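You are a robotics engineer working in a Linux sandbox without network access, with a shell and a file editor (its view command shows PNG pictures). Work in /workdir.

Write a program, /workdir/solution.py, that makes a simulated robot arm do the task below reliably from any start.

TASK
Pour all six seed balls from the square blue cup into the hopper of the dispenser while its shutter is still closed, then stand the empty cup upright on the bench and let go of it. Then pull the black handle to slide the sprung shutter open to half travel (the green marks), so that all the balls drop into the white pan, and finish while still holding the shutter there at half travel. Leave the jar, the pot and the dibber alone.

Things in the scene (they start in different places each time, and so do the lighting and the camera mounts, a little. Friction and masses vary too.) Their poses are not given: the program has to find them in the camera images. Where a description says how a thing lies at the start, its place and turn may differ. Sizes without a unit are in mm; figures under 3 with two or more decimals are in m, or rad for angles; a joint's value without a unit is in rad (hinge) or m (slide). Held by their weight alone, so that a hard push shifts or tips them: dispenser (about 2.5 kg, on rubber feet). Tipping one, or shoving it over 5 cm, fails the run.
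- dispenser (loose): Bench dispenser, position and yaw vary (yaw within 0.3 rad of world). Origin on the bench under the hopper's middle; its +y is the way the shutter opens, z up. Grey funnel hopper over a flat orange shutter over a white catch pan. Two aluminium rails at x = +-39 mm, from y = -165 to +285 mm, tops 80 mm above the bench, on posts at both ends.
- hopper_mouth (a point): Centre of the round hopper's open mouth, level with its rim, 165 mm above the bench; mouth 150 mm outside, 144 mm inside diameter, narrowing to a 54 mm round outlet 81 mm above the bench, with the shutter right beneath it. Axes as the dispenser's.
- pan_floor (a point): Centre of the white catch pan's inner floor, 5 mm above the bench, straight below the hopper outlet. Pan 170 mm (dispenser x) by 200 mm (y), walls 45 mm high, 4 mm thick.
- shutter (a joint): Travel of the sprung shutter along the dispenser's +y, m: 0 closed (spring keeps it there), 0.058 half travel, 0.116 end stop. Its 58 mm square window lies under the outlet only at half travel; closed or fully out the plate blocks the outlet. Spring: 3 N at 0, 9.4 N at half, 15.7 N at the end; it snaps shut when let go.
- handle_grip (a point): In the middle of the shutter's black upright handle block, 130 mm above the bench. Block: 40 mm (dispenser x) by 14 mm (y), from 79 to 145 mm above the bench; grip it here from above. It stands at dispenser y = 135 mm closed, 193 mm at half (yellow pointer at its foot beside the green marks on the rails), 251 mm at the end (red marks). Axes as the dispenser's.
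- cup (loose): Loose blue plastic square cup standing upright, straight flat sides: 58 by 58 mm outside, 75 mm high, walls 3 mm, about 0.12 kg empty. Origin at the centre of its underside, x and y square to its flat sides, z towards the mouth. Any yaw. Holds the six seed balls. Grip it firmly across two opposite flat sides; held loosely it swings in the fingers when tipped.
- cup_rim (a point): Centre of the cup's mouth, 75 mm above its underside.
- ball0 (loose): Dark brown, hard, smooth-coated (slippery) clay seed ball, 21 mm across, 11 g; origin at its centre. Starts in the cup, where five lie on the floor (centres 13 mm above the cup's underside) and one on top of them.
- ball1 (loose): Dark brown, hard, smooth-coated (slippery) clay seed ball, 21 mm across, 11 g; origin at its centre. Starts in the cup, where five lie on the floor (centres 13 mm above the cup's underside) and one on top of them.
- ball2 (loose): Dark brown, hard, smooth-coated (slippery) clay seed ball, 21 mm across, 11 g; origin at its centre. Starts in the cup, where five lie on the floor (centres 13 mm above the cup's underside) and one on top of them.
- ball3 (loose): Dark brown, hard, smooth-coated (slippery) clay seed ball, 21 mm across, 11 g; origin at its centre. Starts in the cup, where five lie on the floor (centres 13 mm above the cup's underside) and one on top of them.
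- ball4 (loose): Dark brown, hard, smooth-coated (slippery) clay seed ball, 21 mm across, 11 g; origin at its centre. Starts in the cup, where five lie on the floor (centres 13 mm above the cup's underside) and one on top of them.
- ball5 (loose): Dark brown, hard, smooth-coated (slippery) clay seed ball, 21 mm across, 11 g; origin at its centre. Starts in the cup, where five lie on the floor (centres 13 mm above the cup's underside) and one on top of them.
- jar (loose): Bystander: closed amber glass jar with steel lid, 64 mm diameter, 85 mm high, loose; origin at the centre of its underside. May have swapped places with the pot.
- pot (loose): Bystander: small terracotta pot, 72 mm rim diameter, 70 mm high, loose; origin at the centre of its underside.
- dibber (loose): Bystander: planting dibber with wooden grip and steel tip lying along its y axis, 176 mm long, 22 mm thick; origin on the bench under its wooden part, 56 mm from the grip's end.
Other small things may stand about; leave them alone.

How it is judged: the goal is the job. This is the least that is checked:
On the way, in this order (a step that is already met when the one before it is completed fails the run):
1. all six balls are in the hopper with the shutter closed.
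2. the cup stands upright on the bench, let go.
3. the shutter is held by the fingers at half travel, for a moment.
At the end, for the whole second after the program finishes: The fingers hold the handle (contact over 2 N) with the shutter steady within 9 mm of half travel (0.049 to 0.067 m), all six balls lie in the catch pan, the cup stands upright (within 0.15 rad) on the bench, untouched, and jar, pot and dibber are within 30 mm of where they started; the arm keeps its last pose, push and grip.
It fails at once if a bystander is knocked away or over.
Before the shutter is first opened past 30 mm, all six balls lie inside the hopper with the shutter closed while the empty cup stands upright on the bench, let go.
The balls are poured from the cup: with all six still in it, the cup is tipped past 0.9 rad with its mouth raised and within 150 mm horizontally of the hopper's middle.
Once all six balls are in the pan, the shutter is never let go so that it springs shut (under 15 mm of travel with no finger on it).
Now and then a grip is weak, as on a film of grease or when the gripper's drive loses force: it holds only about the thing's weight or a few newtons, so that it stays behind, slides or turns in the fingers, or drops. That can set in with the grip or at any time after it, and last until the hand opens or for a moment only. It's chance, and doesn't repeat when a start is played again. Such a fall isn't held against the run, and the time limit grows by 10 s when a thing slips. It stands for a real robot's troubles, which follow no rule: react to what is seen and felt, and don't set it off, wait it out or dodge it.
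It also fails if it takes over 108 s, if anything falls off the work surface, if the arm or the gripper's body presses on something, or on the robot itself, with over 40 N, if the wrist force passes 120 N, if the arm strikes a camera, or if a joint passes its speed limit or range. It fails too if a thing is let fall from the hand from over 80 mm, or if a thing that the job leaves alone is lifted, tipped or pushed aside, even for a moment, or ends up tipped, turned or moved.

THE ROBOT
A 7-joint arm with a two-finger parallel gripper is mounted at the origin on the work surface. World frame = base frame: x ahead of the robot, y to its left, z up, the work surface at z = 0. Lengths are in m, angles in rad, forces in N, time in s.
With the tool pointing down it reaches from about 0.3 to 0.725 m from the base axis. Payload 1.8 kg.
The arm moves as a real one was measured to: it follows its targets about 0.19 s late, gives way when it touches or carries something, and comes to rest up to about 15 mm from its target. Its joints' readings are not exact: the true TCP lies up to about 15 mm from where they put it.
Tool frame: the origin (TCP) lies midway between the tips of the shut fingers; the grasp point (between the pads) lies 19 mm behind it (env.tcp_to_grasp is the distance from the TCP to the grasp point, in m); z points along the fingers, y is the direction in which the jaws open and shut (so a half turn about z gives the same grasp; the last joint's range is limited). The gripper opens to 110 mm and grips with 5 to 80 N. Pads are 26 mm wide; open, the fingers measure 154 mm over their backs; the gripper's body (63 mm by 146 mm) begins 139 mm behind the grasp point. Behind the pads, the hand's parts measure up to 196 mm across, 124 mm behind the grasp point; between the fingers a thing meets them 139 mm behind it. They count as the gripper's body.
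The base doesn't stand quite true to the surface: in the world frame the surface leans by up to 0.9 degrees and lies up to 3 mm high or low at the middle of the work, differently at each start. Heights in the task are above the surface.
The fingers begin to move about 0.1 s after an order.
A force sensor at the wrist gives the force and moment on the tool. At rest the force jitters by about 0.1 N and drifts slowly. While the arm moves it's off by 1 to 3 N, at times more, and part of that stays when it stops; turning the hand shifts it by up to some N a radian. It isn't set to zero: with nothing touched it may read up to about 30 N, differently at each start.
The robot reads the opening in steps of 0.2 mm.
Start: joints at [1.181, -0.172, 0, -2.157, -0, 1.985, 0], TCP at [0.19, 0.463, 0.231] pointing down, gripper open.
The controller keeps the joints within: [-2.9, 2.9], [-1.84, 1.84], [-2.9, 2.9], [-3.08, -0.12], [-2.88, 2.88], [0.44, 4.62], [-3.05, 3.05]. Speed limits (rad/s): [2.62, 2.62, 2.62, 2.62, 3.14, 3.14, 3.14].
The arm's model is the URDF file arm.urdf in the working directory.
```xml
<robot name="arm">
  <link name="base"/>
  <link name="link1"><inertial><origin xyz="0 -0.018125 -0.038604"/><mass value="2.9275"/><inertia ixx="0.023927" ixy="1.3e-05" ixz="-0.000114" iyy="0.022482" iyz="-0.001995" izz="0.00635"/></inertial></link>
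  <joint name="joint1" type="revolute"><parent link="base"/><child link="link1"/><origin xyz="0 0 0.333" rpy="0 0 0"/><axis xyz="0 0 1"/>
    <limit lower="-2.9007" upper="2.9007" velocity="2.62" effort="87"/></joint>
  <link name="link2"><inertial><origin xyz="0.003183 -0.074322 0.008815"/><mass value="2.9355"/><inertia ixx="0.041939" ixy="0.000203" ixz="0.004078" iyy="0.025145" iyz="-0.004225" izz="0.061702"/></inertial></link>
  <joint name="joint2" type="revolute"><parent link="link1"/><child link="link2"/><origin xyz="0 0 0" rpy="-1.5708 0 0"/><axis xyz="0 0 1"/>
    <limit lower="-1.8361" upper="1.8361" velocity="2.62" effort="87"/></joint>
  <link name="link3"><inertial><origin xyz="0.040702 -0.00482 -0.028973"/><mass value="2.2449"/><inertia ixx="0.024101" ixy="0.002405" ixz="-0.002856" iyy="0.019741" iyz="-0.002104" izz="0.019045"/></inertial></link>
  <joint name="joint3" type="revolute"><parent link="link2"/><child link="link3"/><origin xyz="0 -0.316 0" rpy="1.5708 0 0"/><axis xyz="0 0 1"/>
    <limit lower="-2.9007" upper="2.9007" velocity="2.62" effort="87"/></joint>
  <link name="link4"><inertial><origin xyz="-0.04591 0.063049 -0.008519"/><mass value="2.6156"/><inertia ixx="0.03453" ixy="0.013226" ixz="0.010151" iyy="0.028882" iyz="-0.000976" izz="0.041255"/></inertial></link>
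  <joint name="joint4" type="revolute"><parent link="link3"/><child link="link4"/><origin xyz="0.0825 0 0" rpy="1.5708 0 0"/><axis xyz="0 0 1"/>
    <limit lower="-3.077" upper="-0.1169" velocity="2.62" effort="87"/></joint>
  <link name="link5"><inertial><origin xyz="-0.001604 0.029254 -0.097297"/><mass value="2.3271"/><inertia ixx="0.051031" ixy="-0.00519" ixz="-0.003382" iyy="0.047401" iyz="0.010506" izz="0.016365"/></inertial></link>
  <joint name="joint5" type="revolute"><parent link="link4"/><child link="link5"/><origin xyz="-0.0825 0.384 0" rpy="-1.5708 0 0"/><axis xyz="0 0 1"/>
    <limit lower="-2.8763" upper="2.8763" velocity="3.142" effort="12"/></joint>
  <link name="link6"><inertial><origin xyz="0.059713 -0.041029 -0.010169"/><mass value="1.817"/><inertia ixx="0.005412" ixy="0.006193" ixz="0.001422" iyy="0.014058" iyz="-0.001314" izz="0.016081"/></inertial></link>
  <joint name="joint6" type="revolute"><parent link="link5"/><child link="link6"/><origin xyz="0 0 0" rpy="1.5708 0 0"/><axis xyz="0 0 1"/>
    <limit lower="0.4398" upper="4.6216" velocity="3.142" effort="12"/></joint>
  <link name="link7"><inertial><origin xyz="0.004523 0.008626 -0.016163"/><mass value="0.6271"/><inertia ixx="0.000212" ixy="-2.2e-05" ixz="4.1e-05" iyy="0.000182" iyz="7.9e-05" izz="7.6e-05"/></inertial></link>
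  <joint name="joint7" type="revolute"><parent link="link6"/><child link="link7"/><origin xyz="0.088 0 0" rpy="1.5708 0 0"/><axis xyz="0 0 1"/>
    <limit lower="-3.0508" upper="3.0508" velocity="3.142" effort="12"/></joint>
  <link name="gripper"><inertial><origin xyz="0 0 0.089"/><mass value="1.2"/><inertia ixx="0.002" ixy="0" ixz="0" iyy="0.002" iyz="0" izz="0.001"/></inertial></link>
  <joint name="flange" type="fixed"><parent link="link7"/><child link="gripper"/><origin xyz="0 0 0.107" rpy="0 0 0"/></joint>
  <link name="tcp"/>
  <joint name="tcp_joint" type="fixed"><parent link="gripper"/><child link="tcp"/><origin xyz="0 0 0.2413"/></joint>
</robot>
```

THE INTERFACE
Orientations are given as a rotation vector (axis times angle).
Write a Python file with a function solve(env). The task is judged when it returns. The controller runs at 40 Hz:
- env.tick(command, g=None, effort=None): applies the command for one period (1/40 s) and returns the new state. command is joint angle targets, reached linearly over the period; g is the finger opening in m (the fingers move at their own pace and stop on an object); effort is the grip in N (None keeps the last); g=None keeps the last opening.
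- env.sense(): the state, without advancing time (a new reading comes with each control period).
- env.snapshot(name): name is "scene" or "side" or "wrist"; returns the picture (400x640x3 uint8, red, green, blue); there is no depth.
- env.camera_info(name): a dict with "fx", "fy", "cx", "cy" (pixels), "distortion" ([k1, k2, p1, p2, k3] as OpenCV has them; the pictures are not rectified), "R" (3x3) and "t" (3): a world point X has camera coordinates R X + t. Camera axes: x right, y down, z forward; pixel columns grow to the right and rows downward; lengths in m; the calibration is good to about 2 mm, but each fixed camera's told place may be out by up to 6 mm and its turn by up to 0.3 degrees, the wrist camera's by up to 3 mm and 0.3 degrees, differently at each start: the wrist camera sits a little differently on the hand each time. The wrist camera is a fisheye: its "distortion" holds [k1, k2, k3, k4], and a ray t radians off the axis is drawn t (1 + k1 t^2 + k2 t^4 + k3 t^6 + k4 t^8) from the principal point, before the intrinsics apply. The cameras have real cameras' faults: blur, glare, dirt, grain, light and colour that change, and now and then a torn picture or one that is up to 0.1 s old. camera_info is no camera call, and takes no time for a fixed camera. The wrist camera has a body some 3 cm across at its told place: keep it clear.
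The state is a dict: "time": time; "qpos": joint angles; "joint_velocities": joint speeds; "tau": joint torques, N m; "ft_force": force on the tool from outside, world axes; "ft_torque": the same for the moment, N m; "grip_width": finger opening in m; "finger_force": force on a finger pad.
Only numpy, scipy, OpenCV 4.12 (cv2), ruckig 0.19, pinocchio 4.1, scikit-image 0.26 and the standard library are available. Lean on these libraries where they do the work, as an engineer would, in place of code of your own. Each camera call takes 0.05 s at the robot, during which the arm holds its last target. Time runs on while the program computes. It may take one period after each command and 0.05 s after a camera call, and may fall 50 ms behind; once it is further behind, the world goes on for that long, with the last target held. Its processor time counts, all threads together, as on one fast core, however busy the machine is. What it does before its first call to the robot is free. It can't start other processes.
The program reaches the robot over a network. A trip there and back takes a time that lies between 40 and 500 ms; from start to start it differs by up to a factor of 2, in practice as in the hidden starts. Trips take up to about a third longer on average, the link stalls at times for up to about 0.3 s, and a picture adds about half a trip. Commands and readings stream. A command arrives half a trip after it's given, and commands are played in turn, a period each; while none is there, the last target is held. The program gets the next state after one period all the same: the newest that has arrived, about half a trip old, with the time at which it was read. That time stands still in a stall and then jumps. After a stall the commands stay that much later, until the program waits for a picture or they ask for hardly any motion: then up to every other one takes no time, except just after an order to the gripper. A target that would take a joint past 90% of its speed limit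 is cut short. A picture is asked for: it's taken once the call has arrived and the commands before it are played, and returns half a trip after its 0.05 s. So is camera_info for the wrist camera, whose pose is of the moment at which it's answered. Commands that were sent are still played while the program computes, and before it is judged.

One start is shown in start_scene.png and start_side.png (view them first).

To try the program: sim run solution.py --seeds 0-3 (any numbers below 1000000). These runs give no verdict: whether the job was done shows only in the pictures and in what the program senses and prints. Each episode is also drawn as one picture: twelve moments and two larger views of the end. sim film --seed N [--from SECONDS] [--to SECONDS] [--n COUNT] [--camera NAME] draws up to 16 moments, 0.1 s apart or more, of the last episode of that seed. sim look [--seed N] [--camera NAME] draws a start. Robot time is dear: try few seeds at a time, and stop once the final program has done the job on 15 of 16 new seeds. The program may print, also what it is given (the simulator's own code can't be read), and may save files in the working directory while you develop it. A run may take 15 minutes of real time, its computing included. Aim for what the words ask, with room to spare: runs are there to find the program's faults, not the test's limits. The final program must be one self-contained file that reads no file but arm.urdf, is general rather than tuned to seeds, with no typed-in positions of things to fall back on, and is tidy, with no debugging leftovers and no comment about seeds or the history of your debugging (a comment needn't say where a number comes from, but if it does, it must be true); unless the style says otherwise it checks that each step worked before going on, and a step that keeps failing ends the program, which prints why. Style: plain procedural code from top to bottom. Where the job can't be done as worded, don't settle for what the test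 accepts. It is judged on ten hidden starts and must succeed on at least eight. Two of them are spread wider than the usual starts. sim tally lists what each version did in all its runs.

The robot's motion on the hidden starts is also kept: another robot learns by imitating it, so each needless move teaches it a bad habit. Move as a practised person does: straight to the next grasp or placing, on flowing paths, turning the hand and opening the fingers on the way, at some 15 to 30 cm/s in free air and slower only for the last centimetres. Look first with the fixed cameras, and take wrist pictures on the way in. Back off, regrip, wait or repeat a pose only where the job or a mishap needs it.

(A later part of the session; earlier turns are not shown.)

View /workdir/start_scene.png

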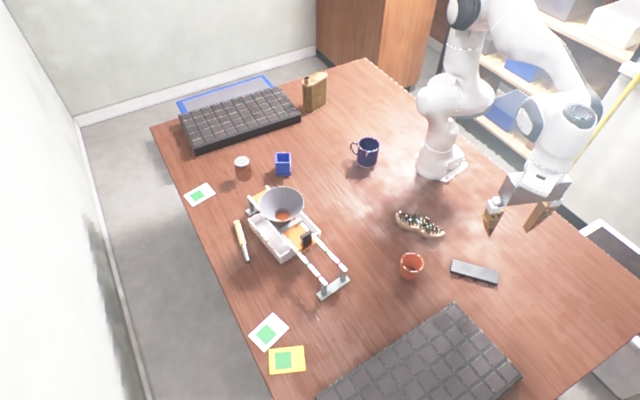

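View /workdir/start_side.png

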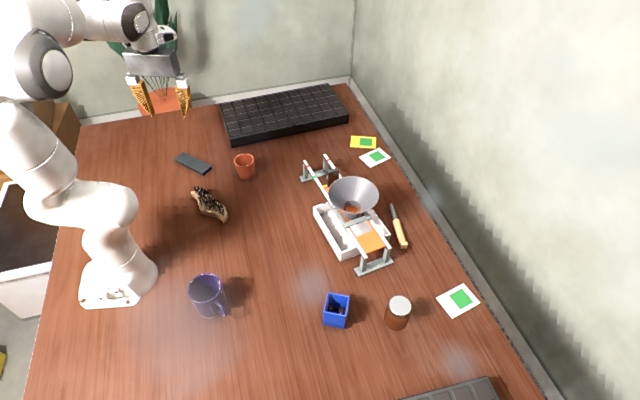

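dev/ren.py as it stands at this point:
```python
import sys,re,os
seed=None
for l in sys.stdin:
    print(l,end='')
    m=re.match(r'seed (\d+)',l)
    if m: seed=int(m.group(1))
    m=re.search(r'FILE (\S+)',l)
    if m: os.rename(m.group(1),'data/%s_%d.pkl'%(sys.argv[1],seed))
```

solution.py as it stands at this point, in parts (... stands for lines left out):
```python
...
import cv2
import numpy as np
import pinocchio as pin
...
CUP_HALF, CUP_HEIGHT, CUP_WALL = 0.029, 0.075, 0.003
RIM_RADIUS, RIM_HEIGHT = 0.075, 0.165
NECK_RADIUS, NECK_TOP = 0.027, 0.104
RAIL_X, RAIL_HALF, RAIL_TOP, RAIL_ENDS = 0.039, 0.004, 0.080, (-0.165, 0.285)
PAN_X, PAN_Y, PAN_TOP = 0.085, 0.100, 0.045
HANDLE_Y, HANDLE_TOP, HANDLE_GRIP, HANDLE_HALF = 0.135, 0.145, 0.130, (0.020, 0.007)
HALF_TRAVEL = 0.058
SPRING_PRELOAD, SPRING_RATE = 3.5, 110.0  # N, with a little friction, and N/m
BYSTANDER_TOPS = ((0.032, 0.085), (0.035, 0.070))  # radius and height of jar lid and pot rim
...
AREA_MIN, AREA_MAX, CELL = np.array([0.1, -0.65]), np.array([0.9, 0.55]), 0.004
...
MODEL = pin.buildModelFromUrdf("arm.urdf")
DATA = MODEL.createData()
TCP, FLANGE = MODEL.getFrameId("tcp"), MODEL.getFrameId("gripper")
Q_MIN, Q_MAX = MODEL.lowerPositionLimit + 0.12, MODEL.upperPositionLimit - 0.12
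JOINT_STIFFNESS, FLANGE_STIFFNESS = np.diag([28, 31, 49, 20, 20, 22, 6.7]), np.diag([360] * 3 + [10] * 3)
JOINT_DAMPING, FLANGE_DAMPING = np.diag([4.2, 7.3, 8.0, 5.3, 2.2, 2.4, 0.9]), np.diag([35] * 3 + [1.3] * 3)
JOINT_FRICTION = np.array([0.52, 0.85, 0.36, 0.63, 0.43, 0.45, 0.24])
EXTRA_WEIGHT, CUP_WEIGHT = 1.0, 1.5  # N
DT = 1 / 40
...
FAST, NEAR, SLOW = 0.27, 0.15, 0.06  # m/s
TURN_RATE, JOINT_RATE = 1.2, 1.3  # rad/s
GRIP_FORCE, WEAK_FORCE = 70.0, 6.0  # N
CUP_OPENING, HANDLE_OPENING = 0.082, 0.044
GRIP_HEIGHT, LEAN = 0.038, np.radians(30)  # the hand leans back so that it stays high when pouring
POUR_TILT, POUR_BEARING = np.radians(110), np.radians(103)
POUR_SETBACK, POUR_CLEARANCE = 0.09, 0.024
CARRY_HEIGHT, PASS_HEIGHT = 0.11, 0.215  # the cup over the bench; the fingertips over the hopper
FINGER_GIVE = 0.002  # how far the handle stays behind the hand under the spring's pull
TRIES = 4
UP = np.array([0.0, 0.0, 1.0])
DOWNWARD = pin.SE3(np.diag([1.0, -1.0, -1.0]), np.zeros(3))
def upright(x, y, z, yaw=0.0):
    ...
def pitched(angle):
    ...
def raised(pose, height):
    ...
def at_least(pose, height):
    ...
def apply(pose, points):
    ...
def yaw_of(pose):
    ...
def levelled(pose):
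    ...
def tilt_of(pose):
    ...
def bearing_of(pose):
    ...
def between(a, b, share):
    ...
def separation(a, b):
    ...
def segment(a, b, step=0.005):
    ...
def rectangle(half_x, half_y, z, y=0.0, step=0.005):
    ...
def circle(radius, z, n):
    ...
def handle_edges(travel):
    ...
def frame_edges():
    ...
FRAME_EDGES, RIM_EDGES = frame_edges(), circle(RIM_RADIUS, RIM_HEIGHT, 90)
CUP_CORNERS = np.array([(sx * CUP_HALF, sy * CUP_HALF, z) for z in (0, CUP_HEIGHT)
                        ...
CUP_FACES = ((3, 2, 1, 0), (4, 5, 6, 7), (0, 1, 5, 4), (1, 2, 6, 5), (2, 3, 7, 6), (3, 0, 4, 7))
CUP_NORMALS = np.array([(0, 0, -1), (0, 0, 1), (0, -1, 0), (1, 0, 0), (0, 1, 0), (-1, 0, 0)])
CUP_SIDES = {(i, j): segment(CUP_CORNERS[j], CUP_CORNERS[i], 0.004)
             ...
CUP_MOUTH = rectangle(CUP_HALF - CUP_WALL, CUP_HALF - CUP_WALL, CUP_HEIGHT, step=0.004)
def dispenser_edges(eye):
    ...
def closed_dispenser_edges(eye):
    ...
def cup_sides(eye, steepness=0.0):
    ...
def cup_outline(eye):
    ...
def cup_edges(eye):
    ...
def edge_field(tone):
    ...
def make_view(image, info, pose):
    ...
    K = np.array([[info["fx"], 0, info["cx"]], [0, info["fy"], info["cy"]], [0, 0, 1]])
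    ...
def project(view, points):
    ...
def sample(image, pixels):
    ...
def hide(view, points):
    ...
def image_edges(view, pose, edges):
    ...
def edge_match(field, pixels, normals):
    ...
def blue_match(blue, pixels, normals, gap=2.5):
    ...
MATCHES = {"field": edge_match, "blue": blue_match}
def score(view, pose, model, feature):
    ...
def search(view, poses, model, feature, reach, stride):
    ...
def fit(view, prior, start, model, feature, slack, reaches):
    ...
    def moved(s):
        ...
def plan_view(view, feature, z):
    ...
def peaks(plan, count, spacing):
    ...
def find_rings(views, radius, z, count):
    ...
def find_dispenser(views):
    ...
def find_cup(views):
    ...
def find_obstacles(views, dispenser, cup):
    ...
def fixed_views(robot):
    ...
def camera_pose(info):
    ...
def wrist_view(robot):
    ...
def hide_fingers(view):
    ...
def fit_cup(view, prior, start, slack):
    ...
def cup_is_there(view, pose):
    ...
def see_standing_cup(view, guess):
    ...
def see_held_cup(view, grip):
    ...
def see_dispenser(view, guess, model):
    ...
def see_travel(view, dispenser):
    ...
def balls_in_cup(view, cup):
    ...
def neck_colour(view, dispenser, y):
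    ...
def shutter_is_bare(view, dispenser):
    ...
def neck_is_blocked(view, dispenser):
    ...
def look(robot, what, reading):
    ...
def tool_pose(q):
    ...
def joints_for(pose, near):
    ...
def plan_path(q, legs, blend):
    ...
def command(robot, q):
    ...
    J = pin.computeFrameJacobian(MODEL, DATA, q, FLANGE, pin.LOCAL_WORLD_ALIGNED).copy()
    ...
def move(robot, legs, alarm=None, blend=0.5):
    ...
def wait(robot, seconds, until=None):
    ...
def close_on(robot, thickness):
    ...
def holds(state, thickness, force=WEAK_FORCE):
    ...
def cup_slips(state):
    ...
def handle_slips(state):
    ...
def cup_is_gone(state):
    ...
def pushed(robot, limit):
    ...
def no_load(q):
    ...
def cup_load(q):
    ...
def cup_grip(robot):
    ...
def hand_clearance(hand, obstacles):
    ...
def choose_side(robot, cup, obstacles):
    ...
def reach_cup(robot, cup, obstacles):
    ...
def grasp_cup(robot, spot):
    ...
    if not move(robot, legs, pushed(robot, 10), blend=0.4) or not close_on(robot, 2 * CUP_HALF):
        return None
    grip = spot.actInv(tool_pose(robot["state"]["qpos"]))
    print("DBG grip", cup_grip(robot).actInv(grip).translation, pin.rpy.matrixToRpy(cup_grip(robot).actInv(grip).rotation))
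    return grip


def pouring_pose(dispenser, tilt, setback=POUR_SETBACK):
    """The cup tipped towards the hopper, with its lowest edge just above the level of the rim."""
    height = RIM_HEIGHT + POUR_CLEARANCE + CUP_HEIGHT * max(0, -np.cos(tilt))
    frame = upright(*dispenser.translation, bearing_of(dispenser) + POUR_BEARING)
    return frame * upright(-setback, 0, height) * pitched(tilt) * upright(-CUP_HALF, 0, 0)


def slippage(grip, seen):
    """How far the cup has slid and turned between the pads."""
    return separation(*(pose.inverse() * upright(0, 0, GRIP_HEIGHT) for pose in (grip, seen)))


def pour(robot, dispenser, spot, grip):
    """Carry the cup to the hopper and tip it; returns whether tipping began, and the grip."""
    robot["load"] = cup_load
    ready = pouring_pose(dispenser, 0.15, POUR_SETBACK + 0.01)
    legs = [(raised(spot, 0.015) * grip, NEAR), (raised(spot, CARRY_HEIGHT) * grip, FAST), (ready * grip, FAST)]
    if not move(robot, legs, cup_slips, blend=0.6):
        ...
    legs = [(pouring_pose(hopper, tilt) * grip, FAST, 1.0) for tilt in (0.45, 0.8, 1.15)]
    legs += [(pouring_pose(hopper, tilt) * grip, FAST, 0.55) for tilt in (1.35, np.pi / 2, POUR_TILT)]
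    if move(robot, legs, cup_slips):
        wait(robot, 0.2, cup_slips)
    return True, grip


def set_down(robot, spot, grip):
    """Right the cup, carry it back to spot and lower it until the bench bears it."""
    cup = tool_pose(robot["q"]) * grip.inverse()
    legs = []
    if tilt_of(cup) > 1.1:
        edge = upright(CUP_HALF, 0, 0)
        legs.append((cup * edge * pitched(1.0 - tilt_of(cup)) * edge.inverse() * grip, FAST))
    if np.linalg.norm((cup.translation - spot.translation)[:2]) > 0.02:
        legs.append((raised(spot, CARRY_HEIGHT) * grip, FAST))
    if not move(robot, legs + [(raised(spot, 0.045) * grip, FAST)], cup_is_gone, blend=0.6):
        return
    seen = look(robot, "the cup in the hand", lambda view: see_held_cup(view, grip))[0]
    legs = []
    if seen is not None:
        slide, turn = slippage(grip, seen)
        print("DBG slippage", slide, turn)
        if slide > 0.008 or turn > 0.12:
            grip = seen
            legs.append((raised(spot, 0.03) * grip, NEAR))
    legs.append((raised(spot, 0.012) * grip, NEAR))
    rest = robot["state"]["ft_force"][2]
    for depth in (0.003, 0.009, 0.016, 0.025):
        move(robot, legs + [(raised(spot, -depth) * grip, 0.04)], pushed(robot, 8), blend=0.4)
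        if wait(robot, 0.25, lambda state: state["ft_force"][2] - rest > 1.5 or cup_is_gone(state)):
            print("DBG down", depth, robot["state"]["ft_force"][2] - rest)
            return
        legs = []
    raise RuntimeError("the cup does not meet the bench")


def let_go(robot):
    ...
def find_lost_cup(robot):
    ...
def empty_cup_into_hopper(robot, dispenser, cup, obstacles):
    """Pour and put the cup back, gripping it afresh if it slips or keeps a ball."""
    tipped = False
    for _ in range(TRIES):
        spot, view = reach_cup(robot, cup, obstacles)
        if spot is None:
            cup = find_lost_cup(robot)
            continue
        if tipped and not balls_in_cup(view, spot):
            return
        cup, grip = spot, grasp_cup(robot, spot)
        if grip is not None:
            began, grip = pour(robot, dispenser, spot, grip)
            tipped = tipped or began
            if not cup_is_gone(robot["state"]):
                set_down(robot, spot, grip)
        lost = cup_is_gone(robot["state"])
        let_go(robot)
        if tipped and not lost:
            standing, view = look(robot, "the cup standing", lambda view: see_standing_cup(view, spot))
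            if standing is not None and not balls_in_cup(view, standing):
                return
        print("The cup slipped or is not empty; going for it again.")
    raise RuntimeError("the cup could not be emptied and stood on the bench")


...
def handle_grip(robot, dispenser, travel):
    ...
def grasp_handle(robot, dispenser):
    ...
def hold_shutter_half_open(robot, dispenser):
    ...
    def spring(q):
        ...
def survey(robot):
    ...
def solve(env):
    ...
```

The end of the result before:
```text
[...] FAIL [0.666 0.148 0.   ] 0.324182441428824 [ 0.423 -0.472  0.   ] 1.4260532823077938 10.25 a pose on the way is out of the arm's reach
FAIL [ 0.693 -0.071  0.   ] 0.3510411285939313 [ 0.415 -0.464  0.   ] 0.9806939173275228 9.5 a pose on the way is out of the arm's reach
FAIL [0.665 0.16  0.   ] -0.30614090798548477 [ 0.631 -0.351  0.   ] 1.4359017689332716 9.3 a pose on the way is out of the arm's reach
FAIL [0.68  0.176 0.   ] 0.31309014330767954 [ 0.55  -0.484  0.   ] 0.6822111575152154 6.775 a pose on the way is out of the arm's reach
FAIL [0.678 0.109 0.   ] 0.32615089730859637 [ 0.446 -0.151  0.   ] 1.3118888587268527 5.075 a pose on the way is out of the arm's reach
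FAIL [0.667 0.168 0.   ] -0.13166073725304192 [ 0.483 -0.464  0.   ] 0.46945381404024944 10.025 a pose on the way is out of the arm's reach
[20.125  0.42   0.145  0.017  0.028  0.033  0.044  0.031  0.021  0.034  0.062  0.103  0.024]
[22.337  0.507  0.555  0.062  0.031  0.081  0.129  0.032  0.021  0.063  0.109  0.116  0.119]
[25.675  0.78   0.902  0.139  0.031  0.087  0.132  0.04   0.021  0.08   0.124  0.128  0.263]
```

```bash
cd /workdir; python - <<'E'
s=open('solution.py').read()
i=s.index('def pouring_pose');j=s.index('def slippage')
s=s[:i]+'''def pouring_pose(dispenser, tilt, setback=POUR_SETBACK):
    """The cup tipped towards the hopper, with its lowest edge just above the level of the rim.

    The cup pours across the arm. At a distant hopper it starts nearer the base and swings round.
    """
    swing = np.clip(3.5 * (np.linalg.norm(dispenser.translation[:2]) - 0.52), 0, 0.7)
    heading = bearing_of(dispenser) + POUR_BEARING - swing * max(0, 1 - tilt / POUR_TILT)
    height = RIM_HEIGHT + POUR_CLEARANCE + CUP_HEIGHT * max(0, -np.cos(tilt))
    pivot = upright(*dispenser.translation, heading) * upright(-setback, 0, height)
    return pivot * pitched(tilt) * upright(-CUP_HALF, 0, 0)


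'''+s[j:]
s=s.replace('''def set_down(robot, spot, grip):''','''def set_down(robot, dispenser, spot, grip):''').replace("set_down(robot, spot, grip)","set_down(robot, dispenser, spot, grip)")
s=s.replace('''        edge = upright(CUP_HALF, 0, 0)
        legs.append((cup * edge * pitched(1.0 - tilt_of(cup)) * edge.inverse() * grip, FAST))
''','''        legs.append((raised(pouring_pose(dispenser, 1.0), 0.02) * grip, FAST))
''')
open('solution.py','w').write(s)
E
OMP_NUM_THREADS=1 python dev/plan_test.py 0 400
```

```text
WARN [0.694 0.207 0.   ] -0.30 [ 0.651 -0.187  0.   ] 1.29 [21.75   0.873  0.912  0.022  0.028  0.083  0.132  0.034  0.022  0.06   0.111  0.107  0.039]
WARN [0.693 0.212 0.   ] 0.00 [ 0.576 -0.179  0.   ] 0.75 [21.3    0.907  0.82   0.035  0.028  0.081  0.131  0.032  0.022  0.06   0.109  0.114  0.115]
WARN [0.697 0.195 0.   ] -0.18 [ 0.597 -0.46   0.   ] 1.43 [25.25   0.885  0.874  0.053  0.028  0.086  0.131  0.031  0.022  0.079  0.126  0.11   0.055]
WARN [0.692 0.153 0.   ] -0.02 [ 0.387 -0.398  0.   ] 0.07 [24.4    0.85   0.5    0.061  0.029  0.087  0.132  0.032  0.021  0.074  0.122  0.115  0.154]
WARN [0.692 0.216 0.   ] -0.37 [ 0.523 -0.486  0.   ] 0.15 [25.95   0.892  0.691  0.034  0.028  0.087  0.132  0.034  0.022  0.079  0.127  0.106  0.047]
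[19.925  0.387  0.142  0.017  0.028  0.033  0.044  0.031  0.02   0.033  0.062  0.103  0.014]
[22.225  0.5    0.596  0.061  0.031  0.083  0.129  0.032  0.021  0.064  0.109  0.117  0.113]
[25.95   0.907  0.92   0.139  0.031  0.087  0.132  0.04   0.022  0.085  0.127  0.128  0.263]
```

```bash
cd /workdir; cat > dev/fault.py <<'E'

# ---- fault injection (development only) ----
_tick=_Rec.tick
_F=dict(on=False,done=False,n=0)
def _ftick(s,c,g=None,effort=None):
    st=s.e.sense(); T=tool_pose(st['qpos']); z=T.translation[2]; w=st['grip_width']; F=_F
    cup=g==0 and 0.05<w<0.06; tilt=np.arccos(-T.rotation[2,2])
    if not F['done'] and not F['on']:
        F['on']={'stay':cup and st['finger_force']>30,'carry':cup and z>0.15,'tip':cup and z>0.18 and tilt>0.55 and T.rotation[2,0]<0,'handle':g==0 and w<0.02 and st['ft_force'][1]-F.setdefault('f0',st['ft_force'][1])<-6,
                 'drop':cup and z>0.1,'slide':cup and z>0.1}[FAULT]
        if F['on']: print('FAULT',FAULT,st['time'])
    fake=False
    if F['on']:
        F['n']+=1
        if g!=0: F['on'],F['done']=False,True
        elif FAULT in('carry','tip','handle'): effort=5
        elif FAULT=='stay':
            if z<0.085: g=0.064; fake=True
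            else: F['on'],F['done']=False,True
        elif FAULT=='drop':
            if F['n']<10: g=0.066
            else: F['on'],F['done']=False,True
        elif FAULT=='slide':
            if F['n']<=3: g=0.06
            fake=F['n']<25
    st=_tick(s,c,g,effort)
    return dict(st,grip_width=0.056,finger_force=70.) if fake else st
_Rec.tick=_ftick
E
cat > dev/runf.sh <<'E'
#!/bin/bash
cd /workdir; (cat solution.py dev/rec.py; echo "FAULT='$1'"; cat dev/fault.py) > dev/xf_$1.py; sim run dev/xf_$1.py --seeds $2 | python dev/ren.py f$1 | grep -v -E "FILE|DBG (cup [0-9t]|dispenser|side|disp)" | sed -E 's/([0-9]\.[0-9]{4})[0-9]+/\1/g'
E
chmod +x dev/runf.sh; dev/runf.sh stay 8; dev/runf.sh tip 9; dev/runf.sh handle 10; dev/runf.sh slide 11; dev/runf.sh drop 12
```

```text
seed 8: ran (34.91 s, 0.28 s of it while the program computed)
  peaks (forces smoothed over 0.04 s; joint_speed as a share of its limit): {'wrist_N': 9.86, 'joint_speed': 0.43}
  printed:
    DBG standing [-0.0079  0.0071 -0.0011] [0.0001 0.0017 0.0741]
    DBG grip [ 0.0003 -0.0007 -0.0007] [ 0.0011 -0.0012  0.0016]
    FAULT stay 7.375
    The cup slipped or is not empty; going for it again.
    DBG standing [0.0026 0.0059 0.0056] [-0.0014  0.0013  0.0003]
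    DBG grip [0.0014 0.0001 0.0001] [ 0.0006  0.0019 -0.0003]
    DBG held [ 0.0032  0.0009 -0.0014] [-0.0082 -0.0289  0.0013]
    DBG slippage 0.0028 0.0300
    DBG held [ 0.0066  0.0009 -0.0021] [-0.0058 -0.0756 -0.0101]
    DBG slippage 0.0044 0.0765
    DBG down 0.009 3.3828
    DBG standing [ 0.0037 -0.002   0.0077] [-0.0006  0.0021  0.0024]
    DBG standing [ 0.0078  0.0006 -0.0009] [-0.0003  0.0029  0.0018]
    DBG balls in cup 0.6931
    DBG full 0.9816 0.7014
    DBG travel 0.0584 0.0569 0.5049
    DBG by joints 0.0629 0.0117
    DBG neck [array([0.9606, 0.9132, 0.8521], dtype=float32), array([2.3066, 2.3186, 2.2108], dtype=float32)]
    Done: the shutter is held at half travel.
seed 8 drawn, picture: /workdir/pics/film_37_8.png
1 run
seed 9: ran (40.28 s, 0.16 s of it while the program computed)
  peaks (forces smoothed over 0.04 s; joint_speed as a share of its limit): {'wrist_N': 9.75, 'joint_speed': 0.36}
  printed:
    DBG standing [-0.0106 -0.0112  0.0023] [0.0002 0.003  0.0378]
    DBG grip [ 0.0006  0.0007 -0.0005] [0.0005 0.0003 0.0004]
    DBG held [ 0.0011 -0.0019  0.0013] [0.0003 0.014  0.0009]
    DBG slippage 0.0028 0.0140
    FAULT tip 11.55
    DBG held [ 0.0023 -0.0018  0.0009] [ 0.0014 -0.0128  0.0012]
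    DBG slippage 0.0027 0.0129
    DBG down 0.003 2.2315
    DBG standing [ 0.0042 -0.0023  0.0004] [-0.0013  0.001  -0.0018]
    DBG balls in cup 0.2372
    The cup slipped or is not empty; going for it again.
    DBG standing [ 0.0019 -0.0023 -0.0011] [-0.0009  0.002  -0.0026]
    DBG balls in cup 0.3203
    DBG grip [ 0.0005 -0.0001 -0.0006] [ 0.0005 -0.0001  0.0006]
    DBG held [ 0.0006 -0.0012  0.0025] [-0.0038  0.0225  0.0031]
    DBG slippage 0.0031 0.0230
    DBG held [ 0.0067 -0.0007  0.0008] [-0.0044 -0.0569 -0.0079]
    DBG slippage 0.0046 0.0575
    DBG down 0.003 4.3517
    DBG standing [ 0.0037 -0.0016  0.0014] [-0.0019  0.0013 -0.0072]
    DBG balls in cup 0.5873
    DBG full 0.6622 0.5435
    DBG travel 0.0589 0.0554 0.5162
    DBG by joints 0.0639 0.0110
    DBG neck [array([1.1004, 1.06  , 1.1844], dtype=float32), array([2.2729, 2.3064, 2.2724], dtype=float32)]
    Done: the shutter is held at half travel.
seed 9 drawn, picture: /workdir/pics/film_38_9.png
1 run
seed 10: ran (30.86 s, 0.3 s of it while the program computed)
  peaks (forces smoothed over 0.04 s; joint_speed as a share of its limit): {'wrist_N': 10.4, 'joint_speed': 0.39}
  printed:
    DBG standing [-0.011  -0.0037 -0.0015] [0.0004 0.0028 0.0618]
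    DBG grip [ 0.0008  0.0008 -0.001 ] [0.0001 0.0005 0.0003]
    DBG held [ 0.0053  0.0014 -0.0011] [-0.007  -0.0328 -0.0061]
    DBG slippage 0.0044 0.0340
    DBG held [0.0026 0.0011 0.0006] [-0.0075 -0.0034 -0.006 ]
    DBG slippage 0.0029 0.0102
    DBG down 0.003 10.6653
    DBG standing [ 0.0028 -0.      0.0015] [0.001  0.004  0.0015]
    DBG balls in cup 0.6067
    DBG full 0.5876 0.2778
    FAULT handle 26.675
    The grip on the handle went weak; renewing it with a finger still behind the handle.
    DBG travel 0.0603 0.0563 0.4578
    DBG by joints 0.0643 0.0117
    DBG neck [array([0.9866, 0.8197, 0.7442], dtype=float32), array([2.9772, 3.1206, 2.9356], dtype=float32)]
    Done: the shutter is held at half travel.
seed 10 drawn, picture: /workdir/pics/film_39_10.png
1 run
seed 11: ran (26.08 s, 0.37 s of it while the program computed)
  peaks (forces smoothed over 0.04 s; joint_speed as a share of its limit): {'wrist_N': 9.3, 'joint_speed': 0.42}
  printed:
    DBG cup -0.1245 [(array([ 0.4819, -0.031 , -0.    ]), np.float64(1.2913)), (array([ 0.4648, -0.1091, -0.    ]), np.float64(1.2516))]
    DBG cup -0.1817 [(array([ 0.5124,  0.5436, -0.    ]), np.float64(-0.0382)), (array([ 0.4386,  0.5295, -0.    ]), np.float64(0.4452))]
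    DBG standing [-0.0096 -0.0045 -0.0043] [-0.0008  0.002  -0.0395]
    DBG grip [ 0.0003 -0.0005 -0.001 ] [ 0.0003 -0.0004  0.0009]
    FAULT slide 8.3583
    DBG held [ 0.0118  0.0006 -0.0084] [-0.0012 -0.1186 -0.0045]
    DBG slippage 0.0113 0.1186
    DBG held [ 0.0073 -0.0002 -0.0169] [-0.0055 -0.0527 -0.0069]
    DBG slippage 0.0177 0.0534
    DBG down 0.003 1.5704
    DBG standing [-0.0039  0.0005  0.0021] [-0.0012  0.0005  0.006 ]
    DBG balls in cup 0.7127
    DBG full 0.4976 0.1342
    DBG travel 0.0594 0.0584 0.6361
    DBG by joints 0.0635 0.0117
    DBG neck [array([0.9584, 0.9274, 0.857 ], dtype=float32), array([3.1395, 3.0091, 2.9766], dtype=float32)]
    Done: the shutter is held at half travel.
seed 11 drawn, picture: /workdir/pics/film_40_11.png
1 run
seed 12: ran (41.41 s, 0.2 s of it while the program computed)
  peaks (forces smoothed over 0.04 s; joint_speed as a share of its limit): {'wrist_N': 9.46, 'joint_speed': 0.42}
  printed:
    DBG standing [-0.013   0.0016  0.0025] [ 0.0004  0.0018 -0.0479]
    DBG grip [-0.0001 -0.0004 -0.0008] [ 0.0008 -0.0009  0.0016]
    FAULT drop 7.9
    The cup slipped or is not empty; going for it again.
    DBG standing [ 0.0417 -0.0111 -0.0126] [ 0.0027 -0.0014 -0.1698]
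    DBG standing [ 0.0413 -0.0113 -0.0128] [ 0.0028  0.0011 -0.1698]
    DBG standing [ 0.0381 -0.0112 -0.0082] [-0.002   0.0001 -0.1302]
    The wrist camera does not show the cup.
    DBG standing [-0.0117 -0.0023  0.0013] [-0.0005  0.0004 -0.0185]
    DBG grip [-0.0002  0.0001 -0.001 ] [ 0.0001 -0.0005  0.0013]
    DBG held [-0.0002  0.0003  0.0021] [-0.003   0.0355  0.0055]
    DBG slippage 0.0024 0.0360
    DBG held [ 0.0071  0.0007 -0.0002] [-0.0022 -0.06   -0.008 ]
    DBG slippage 0.0049 0.0605
    DBG down 0.003 1.5187
    DBG standing [0.0025 0.0004 0.0017] [-0.0018  0.0014 -0.0007]
    DBG balls in cup 0.7210
    DBG full 0.8293 0.0693
    DBG travel 0.0585 0.0580 0.5002
    DBG by joints 0.0626 0.0117
    DBG neck [array([1.4101, 1.228 , 1.1978], dtype=float32), array([3.7204, 3.412 , 3.2964], dtype=float32)]
    Done: the shutter is held at half travel.
seed 12 drawn, picture: /workdir/pics/film_41_12.png
1 run
```

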